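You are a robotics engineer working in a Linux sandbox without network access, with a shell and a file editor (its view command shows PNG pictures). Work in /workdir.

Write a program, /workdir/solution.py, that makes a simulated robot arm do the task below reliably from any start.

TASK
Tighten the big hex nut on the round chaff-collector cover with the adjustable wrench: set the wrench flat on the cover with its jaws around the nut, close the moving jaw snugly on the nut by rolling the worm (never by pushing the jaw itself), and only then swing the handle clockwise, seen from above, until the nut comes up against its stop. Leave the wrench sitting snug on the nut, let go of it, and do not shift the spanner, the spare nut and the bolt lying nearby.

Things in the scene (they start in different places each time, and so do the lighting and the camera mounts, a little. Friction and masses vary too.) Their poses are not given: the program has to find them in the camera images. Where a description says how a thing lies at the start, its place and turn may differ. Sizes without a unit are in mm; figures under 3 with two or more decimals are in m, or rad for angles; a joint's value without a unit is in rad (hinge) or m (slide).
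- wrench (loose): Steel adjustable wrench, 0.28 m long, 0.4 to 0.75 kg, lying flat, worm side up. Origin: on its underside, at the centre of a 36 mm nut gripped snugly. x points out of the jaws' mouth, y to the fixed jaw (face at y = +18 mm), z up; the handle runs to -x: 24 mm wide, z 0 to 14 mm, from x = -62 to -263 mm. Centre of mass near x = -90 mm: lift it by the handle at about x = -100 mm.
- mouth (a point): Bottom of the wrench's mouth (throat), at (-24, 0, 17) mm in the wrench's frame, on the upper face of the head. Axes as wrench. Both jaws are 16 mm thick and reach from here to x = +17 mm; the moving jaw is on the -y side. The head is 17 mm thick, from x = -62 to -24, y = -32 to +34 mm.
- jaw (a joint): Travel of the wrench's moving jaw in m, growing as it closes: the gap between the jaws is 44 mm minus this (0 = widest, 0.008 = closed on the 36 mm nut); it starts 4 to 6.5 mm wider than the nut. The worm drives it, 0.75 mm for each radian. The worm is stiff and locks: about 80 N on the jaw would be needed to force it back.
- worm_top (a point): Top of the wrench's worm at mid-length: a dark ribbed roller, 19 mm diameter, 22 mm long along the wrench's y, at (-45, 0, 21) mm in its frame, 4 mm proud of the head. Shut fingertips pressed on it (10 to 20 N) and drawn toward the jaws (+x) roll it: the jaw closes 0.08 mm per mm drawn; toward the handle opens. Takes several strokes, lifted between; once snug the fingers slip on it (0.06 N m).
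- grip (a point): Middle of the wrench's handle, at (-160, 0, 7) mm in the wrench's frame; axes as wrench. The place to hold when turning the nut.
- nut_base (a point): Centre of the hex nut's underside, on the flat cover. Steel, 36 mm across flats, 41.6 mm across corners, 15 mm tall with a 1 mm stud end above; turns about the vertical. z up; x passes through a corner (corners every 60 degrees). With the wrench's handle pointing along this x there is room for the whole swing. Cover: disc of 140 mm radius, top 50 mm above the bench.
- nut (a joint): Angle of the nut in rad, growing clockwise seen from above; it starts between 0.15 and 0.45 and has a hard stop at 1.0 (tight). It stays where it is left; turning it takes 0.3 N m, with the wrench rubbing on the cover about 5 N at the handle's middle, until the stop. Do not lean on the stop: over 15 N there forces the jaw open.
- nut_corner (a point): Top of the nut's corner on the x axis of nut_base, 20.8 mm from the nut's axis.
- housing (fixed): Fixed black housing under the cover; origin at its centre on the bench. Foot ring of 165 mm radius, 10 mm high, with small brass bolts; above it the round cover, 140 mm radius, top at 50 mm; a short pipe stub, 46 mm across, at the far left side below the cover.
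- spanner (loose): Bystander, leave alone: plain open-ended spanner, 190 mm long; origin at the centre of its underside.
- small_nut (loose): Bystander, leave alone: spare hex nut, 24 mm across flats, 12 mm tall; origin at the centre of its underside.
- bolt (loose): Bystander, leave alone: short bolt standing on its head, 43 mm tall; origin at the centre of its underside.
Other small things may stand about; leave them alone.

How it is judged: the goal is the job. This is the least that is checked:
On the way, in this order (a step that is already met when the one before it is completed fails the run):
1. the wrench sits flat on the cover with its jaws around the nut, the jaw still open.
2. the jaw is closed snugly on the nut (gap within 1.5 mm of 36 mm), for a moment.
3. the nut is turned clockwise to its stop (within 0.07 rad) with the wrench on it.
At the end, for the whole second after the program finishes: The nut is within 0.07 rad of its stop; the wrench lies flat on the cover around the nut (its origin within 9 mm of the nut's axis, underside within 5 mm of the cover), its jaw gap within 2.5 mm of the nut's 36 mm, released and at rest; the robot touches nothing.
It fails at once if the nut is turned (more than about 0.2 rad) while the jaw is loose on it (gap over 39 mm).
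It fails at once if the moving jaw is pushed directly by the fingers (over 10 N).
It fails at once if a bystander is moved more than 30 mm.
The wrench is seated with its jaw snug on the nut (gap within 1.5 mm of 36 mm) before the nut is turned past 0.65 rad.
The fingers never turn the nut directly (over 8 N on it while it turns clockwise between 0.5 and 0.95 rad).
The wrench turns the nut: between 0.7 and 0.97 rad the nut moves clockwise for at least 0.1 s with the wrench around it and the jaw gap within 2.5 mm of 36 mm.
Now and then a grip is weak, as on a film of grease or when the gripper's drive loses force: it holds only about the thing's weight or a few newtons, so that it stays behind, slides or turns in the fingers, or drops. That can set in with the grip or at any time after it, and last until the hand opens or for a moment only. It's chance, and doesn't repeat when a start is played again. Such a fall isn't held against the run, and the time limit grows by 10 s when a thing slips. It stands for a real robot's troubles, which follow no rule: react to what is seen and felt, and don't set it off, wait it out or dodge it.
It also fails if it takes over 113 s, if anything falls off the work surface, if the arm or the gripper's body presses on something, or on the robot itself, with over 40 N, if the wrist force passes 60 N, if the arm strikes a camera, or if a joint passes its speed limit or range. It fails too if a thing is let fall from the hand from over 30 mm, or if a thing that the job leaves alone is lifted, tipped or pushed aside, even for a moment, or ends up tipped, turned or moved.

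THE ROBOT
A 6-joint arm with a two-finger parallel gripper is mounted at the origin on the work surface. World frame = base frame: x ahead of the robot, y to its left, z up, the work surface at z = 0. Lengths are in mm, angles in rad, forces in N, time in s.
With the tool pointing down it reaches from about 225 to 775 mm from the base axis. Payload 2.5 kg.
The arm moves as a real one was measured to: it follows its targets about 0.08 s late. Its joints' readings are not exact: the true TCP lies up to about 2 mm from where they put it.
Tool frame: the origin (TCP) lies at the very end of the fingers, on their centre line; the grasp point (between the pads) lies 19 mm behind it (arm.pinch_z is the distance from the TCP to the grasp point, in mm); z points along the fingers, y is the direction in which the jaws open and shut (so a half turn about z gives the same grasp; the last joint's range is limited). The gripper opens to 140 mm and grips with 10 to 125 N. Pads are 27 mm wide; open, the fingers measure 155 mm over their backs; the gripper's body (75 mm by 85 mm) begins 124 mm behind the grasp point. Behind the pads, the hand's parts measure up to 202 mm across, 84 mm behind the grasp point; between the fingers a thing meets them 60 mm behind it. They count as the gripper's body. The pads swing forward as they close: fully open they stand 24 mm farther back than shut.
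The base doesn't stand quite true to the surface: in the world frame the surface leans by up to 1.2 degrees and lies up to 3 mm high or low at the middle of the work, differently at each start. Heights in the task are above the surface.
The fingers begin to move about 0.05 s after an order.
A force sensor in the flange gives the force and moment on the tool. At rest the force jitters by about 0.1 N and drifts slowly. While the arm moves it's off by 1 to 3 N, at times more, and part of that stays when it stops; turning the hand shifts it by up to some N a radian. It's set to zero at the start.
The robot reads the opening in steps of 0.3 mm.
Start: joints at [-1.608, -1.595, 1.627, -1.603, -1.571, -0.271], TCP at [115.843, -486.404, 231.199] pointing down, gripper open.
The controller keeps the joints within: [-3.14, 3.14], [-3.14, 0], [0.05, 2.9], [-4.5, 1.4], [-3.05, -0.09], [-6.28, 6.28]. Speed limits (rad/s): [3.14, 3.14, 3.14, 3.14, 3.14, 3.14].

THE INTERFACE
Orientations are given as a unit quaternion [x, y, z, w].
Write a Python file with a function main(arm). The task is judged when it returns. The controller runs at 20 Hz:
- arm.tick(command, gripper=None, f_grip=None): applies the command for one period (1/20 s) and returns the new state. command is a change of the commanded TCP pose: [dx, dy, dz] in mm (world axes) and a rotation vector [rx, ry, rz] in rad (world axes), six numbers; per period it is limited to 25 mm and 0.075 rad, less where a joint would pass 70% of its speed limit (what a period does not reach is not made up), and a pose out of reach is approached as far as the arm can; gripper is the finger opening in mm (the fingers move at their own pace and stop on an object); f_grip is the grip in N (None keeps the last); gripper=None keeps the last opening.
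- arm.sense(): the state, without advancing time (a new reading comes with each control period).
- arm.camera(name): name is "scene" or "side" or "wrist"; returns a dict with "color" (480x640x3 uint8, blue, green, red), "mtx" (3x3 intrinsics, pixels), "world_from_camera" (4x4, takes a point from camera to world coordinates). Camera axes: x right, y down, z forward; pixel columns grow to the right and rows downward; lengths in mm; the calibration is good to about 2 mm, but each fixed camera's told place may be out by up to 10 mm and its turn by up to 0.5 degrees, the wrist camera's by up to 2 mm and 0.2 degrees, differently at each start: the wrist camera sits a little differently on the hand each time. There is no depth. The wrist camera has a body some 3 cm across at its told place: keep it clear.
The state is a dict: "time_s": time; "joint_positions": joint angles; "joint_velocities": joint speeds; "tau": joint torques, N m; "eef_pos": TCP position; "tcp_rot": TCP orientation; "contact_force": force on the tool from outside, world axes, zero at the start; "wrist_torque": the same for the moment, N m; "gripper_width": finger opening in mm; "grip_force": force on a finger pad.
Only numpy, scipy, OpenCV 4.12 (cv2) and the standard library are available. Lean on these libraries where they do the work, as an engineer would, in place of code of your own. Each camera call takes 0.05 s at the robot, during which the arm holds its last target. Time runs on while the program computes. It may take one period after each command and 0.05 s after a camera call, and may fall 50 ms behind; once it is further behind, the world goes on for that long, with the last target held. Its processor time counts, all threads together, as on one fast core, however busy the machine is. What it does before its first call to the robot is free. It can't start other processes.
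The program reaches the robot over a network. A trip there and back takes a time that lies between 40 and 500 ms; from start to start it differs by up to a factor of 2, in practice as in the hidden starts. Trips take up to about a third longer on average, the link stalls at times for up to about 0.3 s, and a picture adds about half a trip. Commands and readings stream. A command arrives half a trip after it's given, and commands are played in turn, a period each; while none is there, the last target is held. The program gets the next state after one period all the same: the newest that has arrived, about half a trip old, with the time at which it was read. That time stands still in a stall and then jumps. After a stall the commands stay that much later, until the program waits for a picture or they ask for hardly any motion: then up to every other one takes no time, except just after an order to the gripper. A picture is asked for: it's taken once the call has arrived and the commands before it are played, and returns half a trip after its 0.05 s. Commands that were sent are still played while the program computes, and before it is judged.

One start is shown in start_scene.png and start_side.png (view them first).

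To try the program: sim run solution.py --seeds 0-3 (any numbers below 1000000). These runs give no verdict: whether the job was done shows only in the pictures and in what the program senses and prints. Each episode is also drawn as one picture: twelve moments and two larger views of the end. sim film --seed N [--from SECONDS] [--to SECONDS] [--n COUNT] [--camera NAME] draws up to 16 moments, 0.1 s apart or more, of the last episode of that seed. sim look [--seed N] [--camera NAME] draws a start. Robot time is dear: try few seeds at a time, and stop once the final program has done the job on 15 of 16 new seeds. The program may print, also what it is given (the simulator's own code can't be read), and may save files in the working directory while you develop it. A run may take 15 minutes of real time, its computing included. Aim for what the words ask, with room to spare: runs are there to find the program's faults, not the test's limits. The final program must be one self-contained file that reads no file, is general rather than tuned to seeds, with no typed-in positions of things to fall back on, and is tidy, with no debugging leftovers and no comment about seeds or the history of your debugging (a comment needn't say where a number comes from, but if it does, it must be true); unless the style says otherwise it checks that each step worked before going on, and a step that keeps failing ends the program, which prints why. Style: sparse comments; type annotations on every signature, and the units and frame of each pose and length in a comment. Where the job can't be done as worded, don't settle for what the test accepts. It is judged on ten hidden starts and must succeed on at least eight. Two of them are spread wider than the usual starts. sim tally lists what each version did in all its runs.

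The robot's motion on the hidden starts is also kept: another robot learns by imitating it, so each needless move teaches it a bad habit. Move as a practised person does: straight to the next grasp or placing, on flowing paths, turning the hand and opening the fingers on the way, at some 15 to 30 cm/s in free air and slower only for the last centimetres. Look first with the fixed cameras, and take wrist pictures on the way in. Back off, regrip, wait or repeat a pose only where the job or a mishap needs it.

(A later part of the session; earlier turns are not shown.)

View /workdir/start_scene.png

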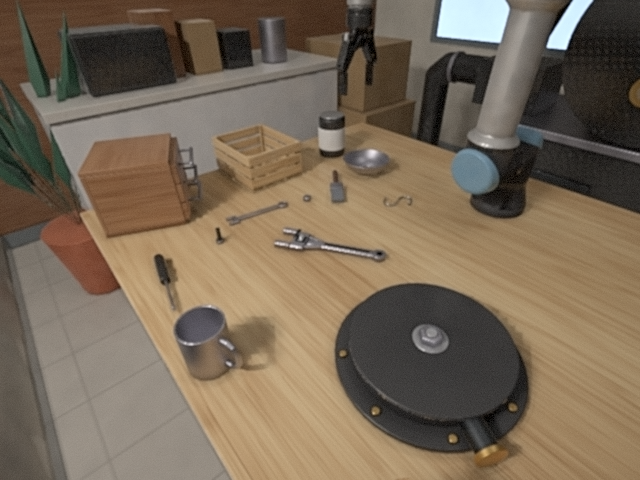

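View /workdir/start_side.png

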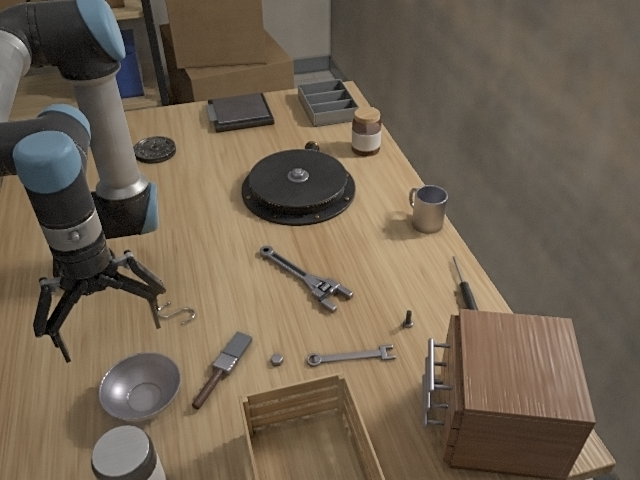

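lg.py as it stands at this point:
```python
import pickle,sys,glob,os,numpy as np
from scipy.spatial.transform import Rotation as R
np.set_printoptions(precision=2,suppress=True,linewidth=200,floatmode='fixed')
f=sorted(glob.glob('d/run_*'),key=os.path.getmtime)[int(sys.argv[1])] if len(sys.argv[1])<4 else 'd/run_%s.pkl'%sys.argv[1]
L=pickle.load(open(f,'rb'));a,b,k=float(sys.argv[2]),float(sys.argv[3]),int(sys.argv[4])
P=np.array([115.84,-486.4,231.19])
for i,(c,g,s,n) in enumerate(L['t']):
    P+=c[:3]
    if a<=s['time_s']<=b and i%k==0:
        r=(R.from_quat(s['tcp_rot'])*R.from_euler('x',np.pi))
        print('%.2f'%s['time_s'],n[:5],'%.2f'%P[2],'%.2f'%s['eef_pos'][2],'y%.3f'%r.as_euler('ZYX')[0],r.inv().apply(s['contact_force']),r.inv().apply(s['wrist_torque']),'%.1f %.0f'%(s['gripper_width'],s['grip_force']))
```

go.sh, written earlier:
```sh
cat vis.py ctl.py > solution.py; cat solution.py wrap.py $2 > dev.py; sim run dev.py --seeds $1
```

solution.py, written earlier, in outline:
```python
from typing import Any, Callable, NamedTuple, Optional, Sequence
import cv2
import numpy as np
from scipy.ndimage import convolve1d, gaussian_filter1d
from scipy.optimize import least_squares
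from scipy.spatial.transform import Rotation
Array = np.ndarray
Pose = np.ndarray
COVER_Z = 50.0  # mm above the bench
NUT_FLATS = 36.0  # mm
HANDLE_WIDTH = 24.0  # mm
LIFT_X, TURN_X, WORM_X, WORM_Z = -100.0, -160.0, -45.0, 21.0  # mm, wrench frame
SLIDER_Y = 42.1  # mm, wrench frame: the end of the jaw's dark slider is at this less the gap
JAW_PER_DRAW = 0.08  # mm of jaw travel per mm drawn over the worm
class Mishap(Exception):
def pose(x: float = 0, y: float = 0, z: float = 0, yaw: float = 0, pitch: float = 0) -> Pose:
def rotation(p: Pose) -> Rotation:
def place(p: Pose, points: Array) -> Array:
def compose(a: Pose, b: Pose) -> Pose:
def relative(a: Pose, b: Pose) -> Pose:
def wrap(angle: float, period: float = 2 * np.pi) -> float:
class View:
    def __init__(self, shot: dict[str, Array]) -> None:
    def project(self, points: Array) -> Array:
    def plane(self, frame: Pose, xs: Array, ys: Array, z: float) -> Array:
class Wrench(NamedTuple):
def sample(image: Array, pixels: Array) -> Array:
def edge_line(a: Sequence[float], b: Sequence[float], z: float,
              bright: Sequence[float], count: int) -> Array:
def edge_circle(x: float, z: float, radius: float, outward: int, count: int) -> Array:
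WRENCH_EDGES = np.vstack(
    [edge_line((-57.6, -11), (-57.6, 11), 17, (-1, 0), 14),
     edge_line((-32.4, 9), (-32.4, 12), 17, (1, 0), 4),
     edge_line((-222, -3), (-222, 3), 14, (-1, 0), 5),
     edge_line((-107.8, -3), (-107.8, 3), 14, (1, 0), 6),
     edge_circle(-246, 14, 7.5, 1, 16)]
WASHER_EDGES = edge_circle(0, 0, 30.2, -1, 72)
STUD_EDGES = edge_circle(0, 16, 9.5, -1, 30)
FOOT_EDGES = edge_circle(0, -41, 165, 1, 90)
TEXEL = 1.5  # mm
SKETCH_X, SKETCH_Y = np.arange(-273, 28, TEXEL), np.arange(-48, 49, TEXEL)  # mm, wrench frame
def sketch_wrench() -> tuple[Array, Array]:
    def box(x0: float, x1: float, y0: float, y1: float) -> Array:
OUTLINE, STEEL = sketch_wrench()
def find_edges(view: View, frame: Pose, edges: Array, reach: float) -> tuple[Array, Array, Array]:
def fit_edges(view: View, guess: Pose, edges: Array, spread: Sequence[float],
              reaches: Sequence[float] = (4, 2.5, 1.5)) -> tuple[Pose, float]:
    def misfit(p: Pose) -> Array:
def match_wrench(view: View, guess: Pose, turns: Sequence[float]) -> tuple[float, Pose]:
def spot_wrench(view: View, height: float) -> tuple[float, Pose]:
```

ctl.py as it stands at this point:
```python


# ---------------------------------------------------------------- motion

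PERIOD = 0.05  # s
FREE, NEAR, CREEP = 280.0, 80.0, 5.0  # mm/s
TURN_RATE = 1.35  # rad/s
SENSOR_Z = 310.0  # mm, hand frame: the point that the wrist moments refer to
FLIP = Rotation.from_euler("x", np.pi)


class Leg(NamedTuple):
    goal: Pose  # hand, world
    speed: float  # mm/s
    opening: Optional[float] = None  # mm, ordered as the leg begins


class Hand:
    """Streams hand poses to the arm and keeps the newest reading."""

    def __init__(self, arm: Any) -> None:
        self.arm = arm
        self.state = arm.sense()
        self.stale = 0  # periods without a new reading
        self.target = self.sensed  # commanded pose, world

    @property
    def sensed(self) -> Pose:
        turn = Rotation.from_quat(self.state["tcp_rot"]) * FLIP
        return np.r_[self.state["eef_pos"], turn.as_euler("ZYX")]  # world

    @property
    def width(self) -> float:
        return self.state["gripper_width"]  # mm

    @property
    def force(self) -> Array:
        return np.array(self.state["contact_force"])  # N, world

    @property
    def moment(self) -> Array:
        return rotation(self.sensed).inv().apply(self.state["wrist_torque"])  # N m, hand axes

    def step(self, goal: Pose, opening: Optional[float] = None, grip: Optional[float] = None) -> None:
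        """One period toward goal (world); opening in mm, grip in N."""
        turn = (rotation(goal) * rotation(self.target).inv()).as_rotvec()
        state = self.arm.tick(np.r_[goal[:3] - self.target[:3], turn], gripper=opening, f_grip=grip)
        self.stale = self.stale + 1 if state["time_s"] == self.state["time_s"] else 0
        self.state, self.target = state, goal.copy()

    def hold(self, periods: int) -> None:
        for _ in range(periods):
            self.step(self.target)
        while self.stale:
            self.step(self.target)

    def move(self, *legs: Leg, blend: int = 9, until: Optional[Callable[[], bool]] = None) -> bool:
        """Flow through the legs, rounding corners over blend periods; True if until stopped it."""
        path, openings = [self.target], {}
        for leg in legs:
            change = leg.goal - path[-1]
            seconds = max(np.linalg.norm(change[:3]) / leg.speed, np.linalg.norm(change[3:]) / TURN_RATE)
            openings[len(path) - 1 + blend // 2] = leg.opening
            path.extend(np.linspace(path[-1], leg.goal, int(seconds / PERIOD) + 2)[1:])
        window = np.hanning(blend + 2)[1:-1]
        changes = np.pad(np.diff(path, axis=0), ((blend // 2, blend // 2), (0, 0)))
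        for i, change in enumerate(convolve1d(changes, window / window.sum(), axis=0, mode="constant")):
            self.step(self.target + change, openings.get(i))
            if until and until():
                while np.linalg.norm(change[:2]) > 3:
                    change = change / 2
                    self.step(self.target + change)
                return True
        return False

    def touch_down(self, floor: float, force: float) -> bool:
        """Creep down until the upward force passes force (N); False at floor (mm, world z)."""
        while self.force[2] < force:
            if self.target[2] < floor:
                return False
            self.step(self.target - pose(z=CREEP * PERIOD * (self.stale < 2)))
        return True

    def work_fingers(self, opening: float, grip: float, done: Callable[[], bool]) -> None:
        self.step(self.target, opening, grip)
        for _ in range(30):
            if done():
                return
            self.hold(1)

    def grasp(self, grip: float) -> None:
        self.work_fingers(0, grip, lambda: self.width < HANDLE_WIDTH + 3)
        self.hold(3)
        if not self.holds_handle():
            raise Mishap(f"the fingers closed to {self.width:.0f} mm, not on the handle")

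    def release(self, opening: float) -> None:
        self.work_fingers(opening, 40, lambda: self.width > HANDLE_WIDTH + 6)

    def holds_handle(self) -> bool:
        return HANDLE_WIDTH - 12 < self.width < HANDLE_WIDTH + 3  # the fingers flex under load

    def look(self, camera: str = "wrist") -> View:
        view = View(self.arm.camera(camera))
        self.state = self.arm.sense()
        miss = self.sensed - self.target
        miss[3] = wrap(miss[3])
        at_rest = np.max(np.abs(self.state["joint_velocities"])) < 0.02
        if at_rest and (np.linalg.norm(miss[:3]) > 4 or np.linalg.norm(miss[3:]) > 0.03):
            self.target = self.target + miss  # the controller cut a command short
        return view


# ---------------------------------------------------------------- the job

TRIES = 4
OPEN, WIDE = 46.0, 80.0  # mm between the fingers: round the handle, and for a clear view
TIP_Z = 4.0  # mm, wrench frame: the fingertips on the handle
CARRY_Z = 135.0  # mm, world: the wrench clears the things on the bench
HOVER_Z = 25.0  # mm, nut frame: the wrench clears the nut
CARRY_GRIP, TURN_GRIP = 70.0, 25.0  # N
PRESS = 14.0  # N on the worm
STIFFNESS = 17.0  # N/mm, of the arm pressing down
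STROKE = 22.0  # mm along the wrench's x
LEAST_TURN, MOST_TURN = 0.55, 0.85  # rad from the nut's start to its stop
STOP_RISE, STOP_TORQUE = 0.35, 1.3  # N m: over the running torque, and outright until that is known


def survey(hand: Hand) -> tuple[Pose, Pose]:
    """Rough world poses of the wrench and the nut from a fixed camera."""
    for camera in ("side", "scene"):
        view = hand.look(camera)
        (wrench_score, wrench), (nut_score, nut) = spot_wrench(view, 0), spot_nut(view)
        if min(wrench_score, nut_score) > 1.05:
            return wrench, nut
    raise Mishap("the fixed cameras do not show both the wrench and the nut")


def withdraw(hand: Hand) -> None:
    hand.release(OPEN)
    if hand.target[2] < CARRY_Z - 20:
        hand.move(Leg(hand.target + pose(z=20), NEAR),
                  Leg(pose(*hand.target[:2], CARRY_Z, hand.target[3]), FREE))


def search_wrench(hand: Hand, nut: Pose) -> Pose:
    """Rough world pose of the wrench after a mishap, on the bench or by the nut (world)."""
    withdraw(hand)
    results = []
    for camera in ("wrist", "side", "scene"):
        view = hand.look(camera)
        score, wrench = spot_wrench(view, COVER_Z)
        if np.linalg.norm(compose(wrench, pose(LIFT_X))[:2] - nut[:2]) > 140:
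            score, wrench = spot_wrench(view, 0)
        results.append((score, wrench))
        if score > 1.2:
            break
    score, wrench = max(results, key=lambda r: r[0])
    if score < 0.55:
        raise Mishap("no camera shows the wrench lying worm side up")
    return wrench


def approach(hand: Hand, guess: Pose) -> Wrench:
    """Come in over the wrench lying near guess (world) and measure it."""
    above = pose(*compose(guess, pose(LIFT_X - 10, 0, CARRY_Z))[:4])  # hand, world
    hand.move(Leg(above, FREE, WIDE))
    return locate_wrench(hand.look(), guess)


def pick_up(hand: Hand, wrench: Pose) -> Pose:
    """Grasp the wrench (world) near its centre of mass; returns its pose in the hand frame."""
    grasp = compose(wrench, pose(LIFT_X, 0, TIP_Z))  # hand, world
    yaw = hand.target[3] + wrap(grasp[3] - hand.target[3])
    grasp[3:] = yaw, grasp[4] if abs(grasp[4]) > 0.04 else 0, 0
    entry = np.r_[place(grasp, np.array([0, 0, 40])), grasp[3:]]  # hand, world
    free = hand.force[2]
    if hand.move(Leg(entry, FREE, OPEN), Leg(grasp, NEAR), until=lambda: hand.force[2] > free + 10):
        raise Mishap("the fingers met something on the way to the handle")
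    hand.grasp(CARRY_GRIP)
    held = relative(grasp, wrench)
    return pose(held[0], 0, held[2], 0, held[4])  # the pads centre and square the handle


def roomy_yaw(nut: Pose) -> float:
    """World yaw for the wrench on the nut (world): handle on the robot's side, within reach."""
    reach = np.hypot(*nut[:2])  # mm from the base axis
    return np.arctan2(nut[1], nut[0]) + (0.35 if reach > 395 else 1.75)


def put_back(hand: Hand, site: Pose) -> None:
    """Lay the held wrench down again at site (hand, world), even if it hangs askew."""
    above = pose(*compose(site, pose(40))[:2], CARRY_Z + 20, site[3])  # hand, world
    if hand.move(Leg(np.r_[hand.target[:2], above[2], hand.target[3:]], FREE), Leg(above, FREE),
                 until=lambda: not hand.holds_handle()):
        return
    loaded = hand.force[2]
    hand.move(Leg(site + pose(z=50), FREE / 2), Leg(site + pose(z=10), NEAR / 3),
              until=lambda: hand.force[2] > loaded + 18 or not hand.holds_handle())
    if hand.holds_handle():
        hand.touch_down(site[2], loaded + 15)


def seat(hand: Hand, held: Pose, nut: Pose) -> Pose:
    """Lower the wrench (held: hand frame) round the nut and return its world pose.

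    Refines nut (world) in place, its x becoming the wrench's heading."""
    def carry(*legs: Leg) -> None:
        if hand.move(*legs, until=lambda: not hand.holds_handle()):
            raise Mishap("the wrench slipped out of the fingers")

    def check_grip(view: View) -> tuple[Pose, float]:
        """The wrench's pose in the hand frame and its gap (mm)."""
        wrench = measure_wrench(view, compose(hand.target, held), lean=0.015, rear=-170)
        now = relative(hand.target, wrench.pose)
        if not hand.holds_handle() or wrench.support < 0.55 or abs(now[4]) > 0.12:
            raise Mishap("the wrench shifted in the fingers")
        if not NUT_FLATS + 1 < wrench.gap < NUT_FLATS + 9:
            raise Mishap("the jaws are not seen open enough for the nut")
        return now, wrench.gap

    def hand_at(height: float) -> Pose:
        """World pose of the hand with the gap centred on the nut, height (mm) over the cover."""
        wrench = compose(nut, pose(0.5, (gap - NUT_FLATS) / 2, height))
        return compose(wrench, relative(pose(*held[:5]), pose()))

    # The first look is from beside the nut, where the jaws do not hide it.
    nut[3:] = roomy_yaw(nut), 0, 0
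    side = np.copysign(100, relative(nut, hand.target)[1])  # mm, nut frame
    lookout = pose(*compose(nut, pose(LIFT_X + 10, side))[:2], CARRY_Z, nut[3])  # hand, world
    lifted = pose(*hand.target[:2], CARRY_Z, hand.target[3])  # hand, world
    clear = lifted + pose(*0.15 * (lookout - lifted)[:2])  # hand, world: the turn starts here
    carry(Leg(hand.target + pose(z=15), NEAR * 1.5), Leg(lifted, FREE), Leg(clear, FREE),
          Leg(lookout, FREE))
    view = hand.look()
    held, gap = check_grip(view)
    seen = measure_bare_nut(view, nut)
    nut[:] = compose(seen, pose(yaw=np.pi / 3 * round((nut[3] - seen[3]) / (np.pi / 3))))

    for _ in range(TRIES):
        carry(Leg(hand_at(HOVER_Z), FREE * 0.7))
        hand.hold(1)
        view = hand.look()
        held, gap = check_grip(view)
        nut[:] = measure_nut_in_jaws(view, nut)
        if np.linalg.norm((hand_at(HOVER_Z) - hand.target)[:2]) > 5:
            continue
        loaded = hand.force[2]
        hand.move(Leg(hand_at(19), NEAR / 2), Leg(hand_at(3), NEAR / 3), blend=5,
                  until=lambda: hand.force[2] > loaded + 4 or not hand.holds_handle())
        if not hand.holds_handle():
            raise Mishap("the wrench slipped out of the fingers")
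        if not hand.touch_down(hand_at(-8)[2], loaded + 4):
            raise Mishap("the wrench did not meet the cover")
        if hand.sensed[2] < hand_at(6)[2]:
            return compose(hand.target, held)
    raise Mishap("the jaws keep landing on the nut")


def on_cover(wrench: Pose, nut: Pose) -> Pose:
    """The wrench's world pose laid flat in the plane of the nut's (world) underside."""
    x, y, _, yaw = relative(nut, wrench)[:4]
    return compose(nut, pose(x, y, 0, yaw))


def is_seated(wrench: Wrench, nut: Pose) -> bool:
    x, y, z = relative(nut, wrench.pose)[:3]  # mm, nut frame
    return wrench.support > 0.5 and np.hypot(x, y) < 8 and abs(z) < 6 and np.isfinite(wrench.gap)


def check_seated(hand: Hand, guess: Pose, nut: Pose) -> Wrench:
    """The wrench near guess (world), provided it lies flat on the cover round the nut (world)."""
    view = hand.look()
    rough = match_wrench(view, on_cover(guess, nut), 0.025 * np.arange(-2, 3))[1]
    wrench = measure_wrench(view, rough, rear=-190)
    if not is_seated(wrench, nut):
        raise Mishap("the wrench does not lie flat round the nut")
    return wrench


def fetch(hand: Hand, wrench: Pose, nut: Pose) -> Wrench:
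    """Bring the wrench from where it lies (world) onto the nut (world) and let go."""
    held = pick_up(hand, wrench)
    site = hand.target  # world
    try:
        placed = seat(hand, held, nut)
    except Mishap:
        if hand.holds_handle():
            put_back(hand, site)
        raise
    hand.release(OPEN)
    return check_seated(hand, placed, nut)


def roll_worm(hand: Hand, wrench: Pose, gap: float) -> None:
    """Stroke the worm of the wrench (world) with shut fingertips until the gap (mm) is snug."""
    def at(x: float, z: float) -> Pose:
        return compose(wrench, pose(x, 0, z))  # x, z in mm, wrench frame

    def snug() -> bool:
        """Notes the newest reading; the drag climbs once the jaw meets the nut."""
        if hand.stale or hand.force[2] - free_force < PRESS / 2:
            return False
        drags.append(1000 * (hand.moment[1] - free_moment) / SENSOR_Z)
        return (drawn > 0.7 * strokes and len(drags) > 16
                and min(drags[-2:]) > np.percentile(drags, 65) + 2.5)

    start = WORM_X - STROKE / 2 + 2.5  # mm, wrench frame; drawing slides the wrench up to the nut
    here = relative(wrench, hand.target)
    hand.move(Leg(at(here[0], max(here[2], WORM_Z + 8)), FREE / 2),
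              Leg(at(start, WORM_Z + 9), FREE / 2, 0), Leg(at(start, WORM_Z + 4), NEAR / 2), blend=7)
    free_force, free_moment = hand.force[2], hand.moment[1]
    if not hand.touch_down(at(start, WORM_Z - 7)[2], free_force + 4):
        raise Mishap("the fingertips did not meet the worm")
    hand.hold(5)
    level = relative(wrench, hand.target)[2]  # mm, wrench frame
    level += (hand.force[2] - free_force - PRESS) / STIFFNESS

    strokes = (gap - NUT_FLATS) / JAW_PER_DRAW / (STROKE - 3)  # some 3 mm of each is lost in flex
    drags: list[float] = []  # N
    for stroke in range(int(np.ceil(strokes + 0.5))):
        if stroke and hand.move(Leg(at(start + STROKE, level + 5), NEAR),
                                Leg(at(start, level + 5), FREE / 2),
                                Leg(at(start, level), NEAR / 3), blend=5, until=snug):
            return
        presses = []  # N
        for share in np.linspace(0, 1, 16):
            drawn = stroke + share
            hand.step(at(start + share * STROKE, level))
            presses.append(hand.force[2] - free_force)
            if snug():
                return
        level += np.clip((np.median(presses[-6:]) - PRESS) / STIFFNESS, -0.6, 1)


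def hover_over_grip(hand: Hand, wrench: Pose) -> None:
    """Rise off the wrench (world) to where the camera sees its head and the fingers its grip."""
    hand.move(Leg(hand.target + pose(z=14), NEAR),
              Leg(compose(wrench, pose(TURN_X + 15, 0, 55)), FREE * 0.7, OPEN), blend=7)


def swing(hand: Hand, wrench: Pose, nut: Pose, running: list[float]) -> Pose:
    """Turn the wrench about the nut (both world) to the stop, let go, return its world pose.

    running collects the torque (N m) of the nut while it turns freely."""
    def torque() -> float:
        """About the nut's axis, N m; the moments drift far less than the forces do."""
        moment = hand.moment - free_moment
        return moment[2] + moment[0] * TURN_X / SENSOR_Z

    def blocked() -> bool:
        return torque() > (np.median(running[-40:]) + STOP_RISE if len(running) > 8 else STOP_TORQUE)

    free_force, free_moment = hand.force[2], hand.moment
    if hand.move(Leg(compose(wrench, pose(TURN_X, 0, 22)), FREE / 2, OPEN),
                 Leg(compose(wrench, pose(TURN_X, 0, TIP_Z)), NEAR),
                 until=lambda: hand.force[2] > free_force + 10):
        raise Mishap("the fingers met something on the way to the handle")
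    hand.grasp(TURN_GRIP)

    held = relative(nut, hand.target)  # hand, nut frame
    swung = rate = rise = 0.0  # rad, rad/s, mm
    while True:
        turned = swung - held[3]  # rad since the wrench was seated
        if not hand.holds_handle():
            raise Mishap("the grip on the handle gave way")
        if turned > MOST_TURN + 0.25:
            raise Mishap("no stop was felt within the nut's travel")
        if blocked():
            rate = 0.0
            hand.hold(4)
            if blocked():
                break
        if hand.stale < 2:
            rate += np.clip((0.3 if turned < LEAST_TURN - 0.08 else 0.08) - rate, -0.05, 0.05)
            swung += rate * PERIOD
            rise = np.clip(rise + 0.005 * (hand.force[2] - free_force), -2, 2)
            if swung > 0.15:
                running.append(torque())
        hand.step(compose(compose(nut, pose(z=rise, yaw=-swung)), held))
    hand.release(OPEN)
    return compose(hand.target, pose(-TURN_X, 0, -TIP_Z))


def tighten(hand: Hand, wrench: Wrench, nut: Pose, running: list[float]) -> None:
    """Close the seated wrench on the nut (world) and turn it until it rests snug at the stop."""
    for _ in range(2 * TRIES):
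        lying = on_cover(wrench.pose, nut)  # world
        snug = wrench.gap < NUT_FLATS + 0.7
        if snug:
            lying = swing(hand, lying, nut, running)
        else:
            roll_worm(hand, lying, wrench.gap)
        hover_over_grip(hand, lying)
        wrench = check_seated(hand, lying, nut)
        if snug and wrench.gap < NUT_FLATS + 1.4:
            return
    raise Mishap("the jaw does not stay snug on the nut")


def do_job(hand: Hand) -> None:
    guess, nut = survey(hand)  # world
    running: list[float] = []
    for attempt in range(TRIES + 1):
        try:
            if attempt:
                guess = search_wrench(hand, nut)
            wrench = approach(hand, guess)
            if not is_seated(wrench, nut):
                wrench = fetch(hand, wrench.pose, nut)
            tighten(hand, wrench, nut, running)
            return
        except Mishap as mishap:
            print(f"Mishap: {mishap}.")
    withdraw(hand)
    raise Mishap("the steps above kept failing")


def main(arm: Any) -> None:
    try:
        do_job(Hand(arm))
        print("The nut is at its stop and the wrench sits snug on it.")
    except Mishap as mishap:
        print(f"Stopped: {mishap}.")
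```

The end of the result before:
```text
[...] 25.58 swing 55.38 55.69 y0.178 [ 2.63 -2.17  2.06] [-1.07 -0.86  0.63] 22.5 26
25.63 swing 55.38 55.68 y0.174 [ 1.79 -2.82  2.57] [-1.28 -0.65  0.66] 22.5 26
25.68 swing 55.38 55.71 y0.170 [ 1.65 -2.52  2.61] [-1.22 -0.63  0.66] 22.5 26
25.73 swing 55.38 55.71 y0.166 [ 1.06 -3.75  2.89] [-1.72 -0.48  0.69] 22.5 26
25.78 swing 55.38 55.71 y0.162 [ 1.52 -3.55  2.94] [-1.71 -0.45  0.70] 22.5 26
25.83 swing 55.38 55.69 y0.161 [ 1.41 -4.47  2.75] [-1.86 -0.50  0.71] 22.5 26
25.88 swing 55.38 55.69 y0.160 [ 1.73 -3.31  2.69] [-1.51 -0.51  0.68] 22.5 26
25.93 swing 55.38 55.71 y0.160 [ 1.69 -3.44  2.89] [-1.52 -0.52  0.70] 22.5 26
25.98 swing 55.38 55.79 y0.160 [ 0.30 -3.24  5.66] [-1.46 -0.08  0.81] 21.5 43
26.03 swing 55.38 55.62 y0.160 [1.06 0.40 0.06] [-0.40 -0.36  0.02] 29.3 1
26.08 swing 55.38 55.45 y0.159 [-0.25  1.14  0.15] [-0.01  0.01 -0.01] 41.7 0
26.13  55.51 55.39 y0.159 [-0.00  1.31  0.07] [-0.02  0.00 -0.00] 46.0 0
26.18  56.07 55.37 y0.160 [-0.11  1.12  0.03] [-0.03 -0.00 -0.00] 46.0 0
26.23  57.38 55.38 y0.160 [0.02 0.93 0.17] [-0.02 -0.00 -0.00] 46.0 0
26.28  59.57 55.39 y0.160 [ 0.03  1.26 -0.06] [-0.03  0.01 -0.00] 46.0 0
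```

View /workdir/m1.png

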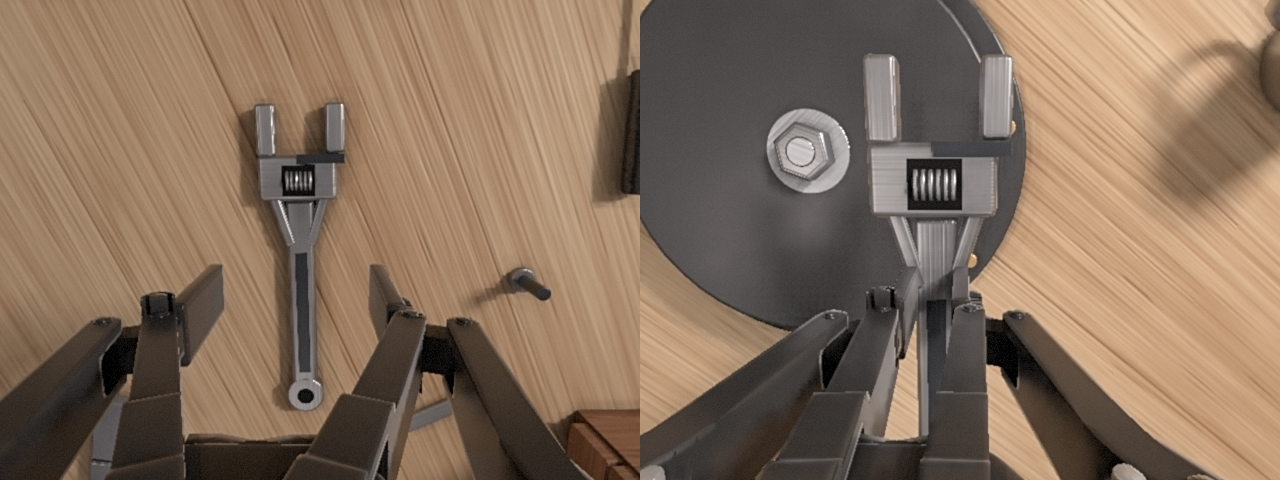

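```bash
cd /workdir; cat > t2.py <<'E'
from solution import *
import solution as S,pickle
np.set_printoptions(precision=3,suppress=True,linewidth=170)
N={1894675:[688.099,199.116,55.26,0.784,-0.004,0.014],1895301:[637.038,220.571,46.738,0.266,0.02,0.006],1894975:[528.675,189.602,50.834,0.888,-0.003,0.003]}
for k,n in N.items():
    n=np.array(n);L=pickle.load(open(f'd/run_{k}.pkl','rb'))
    for i,z in((3,25),(4,0),(5,0)):
        v=View(L['pics'][i][2]);g=compose(n,pose(-1 if i==3 else 1,2,z));E=WRENCH_EDGES[WRENCH_EDGES[:,0]>-170]
        a,_=fit_edges(v,g,E,[10,10,10,.2,1e-5,1e-5],(6,3,2,2));b,_=fit_edges(v,a,E,[10,10,10,.2,.2,1e-3])
        seen,nor,f=find_edges(v,a,E,2);r=((seen-v.project(place(a,E[:,:3])))*nor).sum(1)
        print(i,relative(n,a)[:5],relative(n,b)[[2,4]],'back %.2f front %.2f inl %.2f side %.2f'%(r[:14].mean(),r[14:18].mean(),r[18:24].mean(),r[24:40].mean()),r[40:].reshape(2,-1)[:,::2].round(1).ravel())
E
python3 t2.py
```

```text
3 [-0.627  2.189 25.035 -0.006 -0.   ] [26.865 -0.017] back 0.08 front -0.03 inl 0.18 side 0.21 [-0.1 -0.2 -0.1  0.1  0.   2.  -0.2  2.   0.  -0.3]
4 [ 0.68   2.06  -0.873  0.003  0.   ] [ 0.461 -0.012] back 0.06 front 0.10 inl 0.12 side 0.11 [ 0.2 -0.1 -0.1  0.   0.  -0.1  0.1  0.2  0.1 -0.3]
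5 [ 3.208  1.05  -0.699 -0.008 -0.   ] [-0.619 -0.001] back -0.02 front 0.00 inl -0.05 side -0.02 [-0.3 -0.2 -0.2  0.   0.3  0.1  0.  -0.1 -0.2 -0.2]
3 [-2.937  1.786 25.457 -0.001 -0.   ] [25.653 -0.001] back 0.06 front 0.20 inl -0.03 side -0.04 [ 0.  -0.1 -0.3 -0.1 -0.1 -1.9 -2.   0.4 -0.8 -0.3]
4 [ 0.653  3.605 -0.474  0.004  0.   ] [ 2.526 -0.026] back 0.16 front 0.20 inl 0.23 side 0.28 [-0.2  0.  -0.2  0.1 -0.2 -0.1 -0.1  0.1 -0.3 -0.3]
5 [ 3.06   0.774 -0.617 -0.012 -0.   ] [ 3.831 -0.054] back 0.20 front 0.35 inl 0.23 side 0.28 [-0.4 -0.3 -0.3 -0.2 -0.1 -0.3 -0.1 -0.3 -0.3 -0.4]
3 [-0.485  3.113 24.834 -0.001 -0.   ] [24.471  0.003] back 0.01 front 0.10 inl -0.05 side -0.07 [-0.1  0.1  0.1 -0.2  0.  -2.  -0.9 -1.  -0.2 -0.1]
4 [ 0.171  2.607 -0.075  0.003  0.   ] [ 3.164 -0.027] back 0.17 front 0.20 inl 0.33 side 0.28 [ 0.  -0.2 -0.1 -0.2  0.   0.1  0.  -0.2 -0.1  0. ]
5 [ 3.033  0.77   0.388 -0.016 -0.   ] [ 2.985 -0.033] back 0.11 front 0.23 inl 0.15 side 0.16 [-0.1 -0.1 -0.1 -0.3 -0.2 -0.1 -0.3 -0.3  0.1  0. ]
```

```bash
cd /workdir; sed -i 's/lean=0.015, rear=-170/rear=-170/; s/< hand_at(6)\[2\]/< hand_at(7.5)[2]/; s/return wrench.support > 0.5 and np.hypot(x, y) < 8 and/return wrench.support > 0.5 and np.hypot(x - 2, y) < 7 and/' ctl.py
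for s in 6 22 36 39; do bash go.sh $s; done
```

```text
seed 6: ran (40.81 s, 0.56 s of it while the program computed)
  peaks (forces smoothed over 0.04 s; joint_speed as a share of its limit): {'wrist_N': 23.85, 'joint_speed': 0.48}
  printed:
      0.0 p0 survey [ 421.462 -116.935    2.836] [456. 158.]
      3.9 p1 locate_wrench [ 412.932 -134.172    2.02     2.873    0.001   -0.   ] gap 42.34 sup 0.98
    Mishap: the wrench slipped out of the fingers.
      7.9 p2 search_wrench [ 412.896 -133.256    0.       2.863    0.       0.   ]
      8.8 p3 locate_wrench [ 412.589 -134.597    2.277    2.873   -0.       0.   ] gap 42.27 sup 0.96
    Mishap: the wrench slipped out of the fingers.
     12.8 p4 search_wrench [ 412.881 -135.342    0.       2.873    0.       0.   ]
     13.7 p5 locate_wrench [ 412.398 -135.126    2.033    2.874    0.       0.   ] gap 42.50 sup 0.99
     18.6 p6 measure_wrench [526.558  86.831 132.6     0.69   -0.004   0.   ] gap 42.36 sup 0.92
     18.6 p6 measure_bare_nut [442.687 146.077  55.147   0.88    0.014   0.015]
     20.1 p7 measure_wrench [441.528 148.49   80.551   0.873   0.006   0.015] gap 42.35 sup 0.92
     20.1 p7 measure_nut_in_jaws [444.009 147.317  55.147   0.88    0.014   0.015]
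     22.3 p7 seat rel [ 0.561  3.113 -1.249  0.     0.     0.001] w 19.6
     22.6 p8 check_seated rel [0.929 2.651 0.124 0.   ] gap 42.39 sup 0.97
     32.0 p8 roll_worm strokes 5 press 14.9 max 19.5 z 19.3
     33.0 p9 check_seated rel [ 2.913  1.057 -0.252 -0.009] gap 36.01 sup 1.00
     38.3 p9 swing run 0.46 sd 0.03
     39.0 p10 check_seated rel [ 3.833 -1.094  0.633 -0.57 ] gap 36.14 sup 1.00
    The nut is at its stop and the wrench sits snug on it.
    d/run_1919205.pkl
seed 6 drawn, picture: /workdir/pics/film_14_6.png
1 run
seed 22: ran (31.12 s, 0.32 s of it while the program computed)
  peaks (forces smoothed over 0.04 s; joint_speed as a share of its limit): {'wrist_N': 21.74, 'joint_speed': 0.36}
  printed:
      0.0 p0 survey [ 491.756 -296.505   -2.133] [656. 194.]
      2.7 p1 locate_wrench [ 497.477 -305.793   -3.528   -2.114   -0.       0.   ] gap 41.35 sup 1.00
      8.2 p2 measure_wrench [723.063 118.944 130.927   0.634  -0.002   0.   ] gap 41.19 sup 0.92
      8.2 p2 measure_bare_nut [655.757 187.573  43.754   1.154   0.013   0.008]
      9.6 p3 measure_wrench [653.357 190.011  68.592   1.157   0.01    0.008] gap 41.19 sup 0.92
      9.6 p3 measure_nut_in_jaws [656.785 187.877  43.754   1.154   0.012   0.008]
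     11.9 p3 seat rel [ 0.562  2.557 -1.999  0.     0.     0.   ] w 19.9
     12.3 p4 check_seated rel [0.871 2.09  0.179 0.002] gap 41.32 sup 0.97
     20.1 p4 roll_worm strokes 4 press 14.7 max 16.4 z 21.5
     21.2 p5 check_seated rel [ 3.068  1.002 -0.14  -0.008] gap 35.95 sup 1.00
     28.6 p5 swing run 0.41 sd 0.01
     29.3 p6 check_seated rel [ 4.079 -1.539  0.87  -0.729] gap 36.14 sup 1.00
    The nut is at its stop and the wrench sits snug on it.
    d/run_1923757.pkl
seed 22 drawn, picture: /workdir/pics/film_15_22.png
1 run
seed 36: ran (25.9 s, 0.28 s of it while the program computed)
  peaks (forces smoothed over 0.04 s; joint_speed as a share of its limit): {'wrist_N': 20.79, 'joint_speed': 0.29}
  printed:
      0.0 p0 survey [ 624.271 -319.54    -0.289] [468.  10.]
      2.4 p1 locate_wrench [ 628.846 -325.384    2.823   -0.251    0.004    0.   ] gap 42.23 sup 1.00
      6.2 p2 measure_wrench [513.746 -80.925 127.567   0.367   0.003   0.   ] gap 41.65 sup 0.92
      6.2 p2 measure_bare_nut [470.639   4.118  50.079  -0.081   0.018  -0.008]
      7.8 p3 measure_wrench [471.606   8.004  75.747  -0.077   0.02   -0.008] gap 41.79 sup 0.92
      7.8 p3 measure_nut_in_jaws [473.355   4.143  50.079  -0.081   0.018  -0.008]
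      9.6 p3 seat rel [ 0.546  2.916  0.501  0.     0.    -0.   ] w 19.6
      9.8 p4 check_seated rel [ 0.939  2.802  1.03  -0.001] gap 41.89 sup 0.95
     17.3 p4 roll_worm strokes 4 press 15.1 max 17.4 z 22.0
     18.4 p5 check_seated rel [ 2.621  0.569  1.404 -0.017] gap 36.08 sup 1.00
     23.5 p5 swing run 0.46 sd 0.03
     24.2 p6 check_seated rel [ 3.64  -1.728  1.042 -0.574] gap 36.08 sup 1.00
    The nut is at its stop and the wrench sits snug on it.
    d/run_1927699.pkl
seed 36 drawn, picture: /workdir/pics/film_16_36.png
1 run
seed 39: ran (30.69 s, 0.33 s of it while the program computed)
  peaks (forces smoothed over 0.04 s; joint_speed as a share of its limit): {'wrist_N': 21.76, 'joint_speed': 0.49}
  printed:
      0.0 p0 survey [ 392.596 -354.37     3.103] [708.  14.]
      4.1 p1 locate_wrench [ 386.633 -345.185   -4.375    3.123    0.01    -0.   ] gap 40.94 sup 1.00
      9.5 p2 measure_wrench [752.715 -75.72  127.573   0.375   0.009  -0.   ] gap 40.93 sup 0.92
      9.5 p2 measure_bare_nut [702.428  28.237  52.874  -0.21   -0.002   0.011]
     10.8 p3 measure_wrench [701.251  29.966  77.55    0.83   -0.011   0.003] gap 40.78 sup 0.92
     10.8 p3 measure_nut_in_jaws [704.03   28.74   52.874   0.837  -0.01    0.003]
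     13.0 p3 seat rel [ 0.45   2.375 -1.75  -0.     0.    -0.   ] w 19.6
     13.3 p4 check_seated rel [ 0.767  1.835 -0.203  0.   ] gap 40.87 sup 0.97
     20.8 p4 roll_worm strokes 4 press 14.2 max 16.6 z 21.3
     21.9 p5 check_seated rel [ 3.037  0.895 -0.364 -0.007] gap 36.07 sup 1.00
     28.2 p5 swing run 0.37 sd 0.02
     28.9 p6 check_seated rel [ 3.538 -1.999  0.458 -0.644] gap 36.13 sup 1.00
    The nut is at its stop and the wrench sits snug on it.
    d/run_1931878.pkl
seed 39 drawn, picture: /workdir/pics/film_17_39.png
1 run
```

```bash
cd /workdir; python3 lg.py 1919205 5.6 7 1;echo; python3 lg.py 1919205 10.5 11.8 1; python3 lg.py 1919205 15.4 16.4 2; python3 lg.py 1919205 29.5 32.4 2
```

View /workdir/pics/film_17_39.png

View /workdir/pics/film_15_22.png

```text
5.61  6.09 7.62 y2.873 [-2.14  5.51  0.36] [ 0.15  0.07 -0.20] 46.0 0
5.66  6.09 6.68 y2.873 [-2.78  5.37  0.30] [ 0.15  0.09 -0.20] 46.0 0
5.71  6.09 6.21 y2.873 [-2.32  5.26  0.25] [ 0.15  0.08 -0.18] 46.0 0
5.76  6.09 6.09 y2.873 [-2.01  5.13  0.58] [ 0.15  0.08 -0.17] 45.0 0
5.81  6.09 6.06 y2.873 [-2.15  5.47  0.39] [ 0.15  0.09 -0.19] 33.9 0
5.86  6.09 6.13 y2.873 [ 2.04  8.09 21.87] [ 0.41 -1.58 -0.21] 22.2 29
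5.91  6.09 6.54 y2.873 [-1.81  4.26  6.02] [-0.22 -0.17 -0.19] 19.6 70
5.96  6.09 6.53 y2.873 [-1.76  4.25  6.43] [-0.23 -0.18 -0.19] 19.6 70
6.01  6.09 6.51 y2.873 [-1.77  4.24  6.21] [-0.24 -0.17 -0.19] 19.6 70
6.05 seat 6.18 6.51 y2.873 [-1.73  4.16  6.21] [-0.20 -0.10 -0.20] 19.6 70
6.11 seat 6.62 6.49 y2.873 [-2.62  5.22 -2.15] [ 0.19  0.27 -0.20] 21.2 47
6.16 seat 7.72 6.33 y2.873 [-2.76  4.64  2.64] [-0.03  0.19 -0.19] 22.2 31
6.21 seat 9.86 6.31 y2.873 [-2.87  4.58  2.40] [-0.01  0.24 -0.21] 22.2 29
6.26 seat 13.54 6.30 y2.873 [-3.13  4.66  1.40] [ 0.02  0.37 -0.19] 22.2 29
6.31 seat 19.12 6.33 y2.873 [-3.05  5.26 -1.73] [ 0.16  0.34 -0.19] 22.2 28
6.36 seat 26.74 6.59 y2.873 [-2.72  5.01 -2.64] [ 0.21  0.20 -0.19] 22.2 28
6.41 seat 36.24 7.55 y2.873 [-1.91  5.26 -2.95] [ 0.27  0.08 -0.19] 22.2 28
6.46 seat 47.22 9.56 y2.873 [-2.27  6.12 -3.35] [ 0.31  0.07 -0.20] 22.2 26
6.51 seat 59.20 13.00 y2.873 [-1.70  5.26 -3.70] [ 0.33  0.02 -0.17] 22.2 23
6.56 seat 71.71 18.26 y2.873 [-1.91  5.92 -1.46] [ 0.19  0.05 -0.19] 16.0 0
6.61 seat 84.37 25.54 y2.873 [-2.20  6.18 -1.84] [ 0.17  0.06 -0.18] 1.0 0
6.66 searc 84.37 34.65 y2.873 [-1.35  5.36 -1.32] [ 0.17  0.05 -0.17] 0.0 0
6.71 searc 84.37 45.34 y2.873 [-1.71  4.75 -1.15] [ 0.19  0.05 -0.18] 0.0 0
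6.76 searc 84.37 57.04 y2.873 [-2.63  5.07 -1.58] [ 0.18  0.05 -0.18] 0.0 0
6.81 searc 84.37 69.47 y2.873 [-3.18  5.14  1.05] [ 0.17  0.06 -0.18] 0.0 0
6.86 searc 84.37 80.22 y2.873 [-2.79  5.53  5.09] [ 0.16  0.10 -0.17] 1.0 0
6.91 searc 84.37 84.29 y2.873 [-2.21  5.94  1.31] [ 0.18  0.07 -0.18] 12.1 0
6.96 searc 84.37 84.80 y2.873 [-2.17  5.26  0.21] [ 0.17  0.03 -0.18] 24.4 0

10.50  6.25 8.03 y2.873 [-2.08  4.96  0.26] [ 0.15  0.07 -0.18] 46.0 0
10.56  6.25 6.83 y2.873 [-2.12  5.41  0.37] [ 0.15  0.08 -0.18] 46.0 0
10.61  6.25 6.40 y2.873 [-1.94  5.60  0.36] [ 0.14  0.08 -0.17] 46.0 0
10.66  6.25 6.21 y2.873 [-1.97  5.52  0.75] [ 0.16  0.07 -0.18] 45.0 0
10.71  6.25 6.20 y2.873 [-1.93  5.56  0.61] [ 0.15  0.08 -0.17] 33.9 0
10.76  6.25 6.26 y2.873 [ 3.87  6.86 24.37] [-0.42 -2.10 -0.18] 22.2 29
10.81  6.25 6.69 y2.873 [-1.02  4.56  6.09] [-0.23 -0.23 -0.17] 19.6 70
10.86  6.25 6.66 y2.873 [-1.16  4.44  6.57] [-0.26 -0.23 -0.17] 19.6 70
10.90  6.25 6.68 y2.873 [-1.15  4.57  6.64] [-0.25 -0.23 -0.17] 19.6 70
10.96 seat 6.34 6.66 y2.873 [-1.07  4.39  6.33] [-0.22 -0.19 -0.18] 19.6 70
11.01 seat 6.78 6.63 y2.873 [-1.72  5.29 -0.65] [ 0.19  0.19 -0.18] 21.8 38
11.06 seat 7.88 6.50 y2.873 [-2.04  4.88  2.25] [-0.02  0.19 -0.17] 22.2 30
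11.11 seat 10.02 6.48 y2.873 [-2.19  4.98  2.99] [-0.03  0.18 -0.18] 22.2 28
11.15 seat 13.70 6.45 y2.873 [-2.35  5.11  1.95] [-0.01  0.28 -0.18] 22.2 27
11.21 seat 19.28 6.52 y2.873 [-2.79  5.60 -1.23] [ 0.16  0.32 -0.17] 22.2 27
11.26 seat 26.89 6.79 y2.873 [-2.38  5.56 -2.39] [ 0.21  0.20 -0.18] 22.2 27
11.31 seat 36.38 7.73 y2.873 [-2.38  5.72 -2.76] [ 0.25  0.08 -0.18] 22.2 26
11.36 seat 47.34 9.71 y2.873 [-1.97  6.04 -2.87] [ 0.29  0.06 -0.18] 22.2 25
11.41 seat 59.31 13.14 y2.873 [-1.84  5.86 -2.90] [ 0.32  0.05 -0.19] 22.2 22
11.46 seat 71.80 18.43 y2.873 [-1.54  5.20 -0.33] [ 0.19  0.04 -0.18] 14.3 0
11.51 seat 84.44 25.70 y2.873 [-2.25  5.55 -0.56] [ 0.17  0.04 -0.18] 0.7 0
11.56 searc 84.44 34.79 y2.873 [-2.00  5.48 -0.42] [ 0.18  0.05 -0.17] 0.0 0
11.61 searc 84.44 45.43 y2.873 [-2.16  4.93 -0.19] [ 0.18  0.04 -0.18] 0.0 0
11.66 searc 84.44 57.16 y2.873 [-3.21  6.15 -0.77] [ 0.17  0.06 -0.19] 0.0 0
11.71 searc 84.44 69.55 y2.873 [-3.84  4.96  0.11] [ 0.16  0.06 -0.17] 0.0 0
11.76 searc 84.44 80.28 y2.873 [-3.22  4.59  5.02] [ 0.16  0.11 -0.18] 1.0 0
15.40  6.07 9.26 y2.874 [-2.46  4.81 -0.09] [ 0.15  0.10 -0.17] 46.0 0
15.50  6.07 6.64 y2.874 [-2.18  5.52  0.17] [ 0.15  0.07 -0.18] 46.0 0
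15.60  6.07 6.06 y2.874 [-1.99  5.40  0.23] [ 0.15  0.08 -0.17] 45.0 0
15.70  6.07 6.08 y2.874 [ 3.61  5.74 24.40] [-0.37 -2.03 -0.17] 22.2 29
15.80  6.07 6.46 y2.874 [-1.35  3.93  6.45] [-0.27 -0.22 -0.16] 19.6 70
15.90 seat 6.16 6.49 y2.874 [-1.17  3.97  6.31] [-0.28 -0.21 -0.15] 19.6 70
16.00 seat 7.70 6.51 y2.874 [-1.33  3.98  6.38] [-0.28 -0.22 -0.16] 19.6 70
16.10 seat 13.52 6.52 y2.874 [-1.54  3.99  5.30] [-0.25 -0.07 -0.16] 19.6 70
16.20 seat 26.72 6.71 y2.874 [-2.12  5.54 -4.63] [ 0.17  0.05 -0.19] 19.6 69
16.30 seat 47.20 9.34 y2.874 [-2.00  6.18 -5.72] [ 0.18  0.06 -0.18] 19.6 69
16.40 seat 71.70 17.99 y2.874 [-2.63  5.58 -6.13] [ 0.19  0.03 -0.18] 19.6 69
29.57 roll_ 79.20 75.04 y0.880 [-12.46   1.53  12.71] [ 0.14  2.54 -0.20] 0.0 6
29.67 roll_ 79.45 75.60 y0.880 [-5.48  1.57 -1.03] [ 0.04  0.11 -0.20] 0.0 0
29.77 roll_ 78.28 77.95 y0.880 [-5.57  1.24  0.11] [-0.01  0.05 -0.19] 0.0 0
29.87 roll_ 75.99 79.34 y0.880 [-5.50  1.44  0.30] [ 0.00  0.11 -0.20] 0.0 0
29.97 roll_ 74.75 79.08 y0.880 [-5.87  1.38  0.35] [ 0.00  0.26 -0.19] 0.0 0
30.07 roll_ 74.64 77.44 y0.880 [-6.09  1.40 -0.09] [ 0.01  0.21 -0.19] 0.0 0
30.17 roll_ 74.60 75.47 y0.880 [-6.85  2.06  6.69] [ 0.26  0.39 -0.19] -0.0 4
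30.27 roll_ 74.56 75.26 y0.880 [-10.01   5.09  15.08] [ 1.33  1.39 -0.16] -0.0 7
30.37 roll_ 74.52 75.25 y0.880 [-13.56   4.93  15.95] [ 1.34  2.34 -0.16] -0.0 8
30.46 roll_ 74.47 75.19 y0.880 [-12.60   4.59  15.06] [ 1.11  2.37 -0.17] -0.0 7
30.57 roll_ 74.43 75.14 y0.880 [-13.55   2.97  13.93] [ 0.60  2.49 -0.21] 0.0 7
30.66 roll_ 74.39 75.11 y0.880 [-13.38   1.75  12.67] [ 0.17  2.56 -0.21] 0.0 7
30.77 roll_ 74.35 75.08 y0.880 [-13.92  -0.06  11.85] [-0.32  2.63 -0.21] 0.0 6
30.87 roll_ 74.53 75.05 y0.880 [-13.86  -0.75  11.74] [-0.75  2.70 -0.22] 0.0 6
30.97 roll_ 76.79 74.99 y0.880 [-14.74  -1.59  11.63] [-0.97  2.99 -0.20] 0.0 6
31.07 roll_ 79.11 75.05 y0.879 [-14.94  -2.00  11.26] [-1.16  3.25 -0.18] 0.0 6
31.17 roll_ 79.36 75.62 y0.880 [-5.96  1.18 -0.73] [ 0.05  0.12 -0.21] 0.0 0
31.27 roll_ 78.18 77.88 y0.880 [-5.13  1.17 -0.18] [-0.00  0.04 -0.18] 0.0 0
31.37 roll_ 75.90 79.23 y0.880 [-5.87  1.54 -0.29] [ 0.00  0.11 -0.19] 0.0 0
31.47 roll_ 74.65 78.99 y0.880 [-7.02  1.49  0.28] [ 0.01  0.27 -0.20] 0.0 0
31.57 roll_ 74.55 77.31 y0.880 [-6.66  1.43 -0.08] [ 0.01  0.21 -0.19] 0.0 0
31.67 roll_ 74.50 75.40 y0.880 [-7.28  2.62  8.66] [ 0.49  0.56 -0.17] -0.0 5
31.77 roll_ 74.46 75.21 y0.880 [-10.84   6.42  16.76] [ 1.70  1.63 -0.14] -0.0 8
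31.87 roll_ 74.42 75.16 y0.880 [-15.44   6.79  19.02] [ 1.94  3.09 -0.14] -0.0 9
31.97 roll_ 74.38 75.12 y0.880 [-16.95   6.75  18.64] [ 1.80  3.56 -0.16] -0.0 9
32.07  75.07 75.05 y0.880 [-17.92   6.40  19.73] [ 1.67  4.09 -0.18] -0.0 10
32.17  78.57 74.97 y0.880 [-19.62   5.79  19.86] [ 1.54  4.61 -0.19] -0.0 10
32.27  84.61 75.15 y0.880 [-19.88   4.62  16.57] [ 1.17  4.74 -0.20] -0.0 8
32.37  90.28 76.47 y0.880 [-6.64  1.35  0.21] [ 0.02  0.15 -0.21] 0.0 0
```

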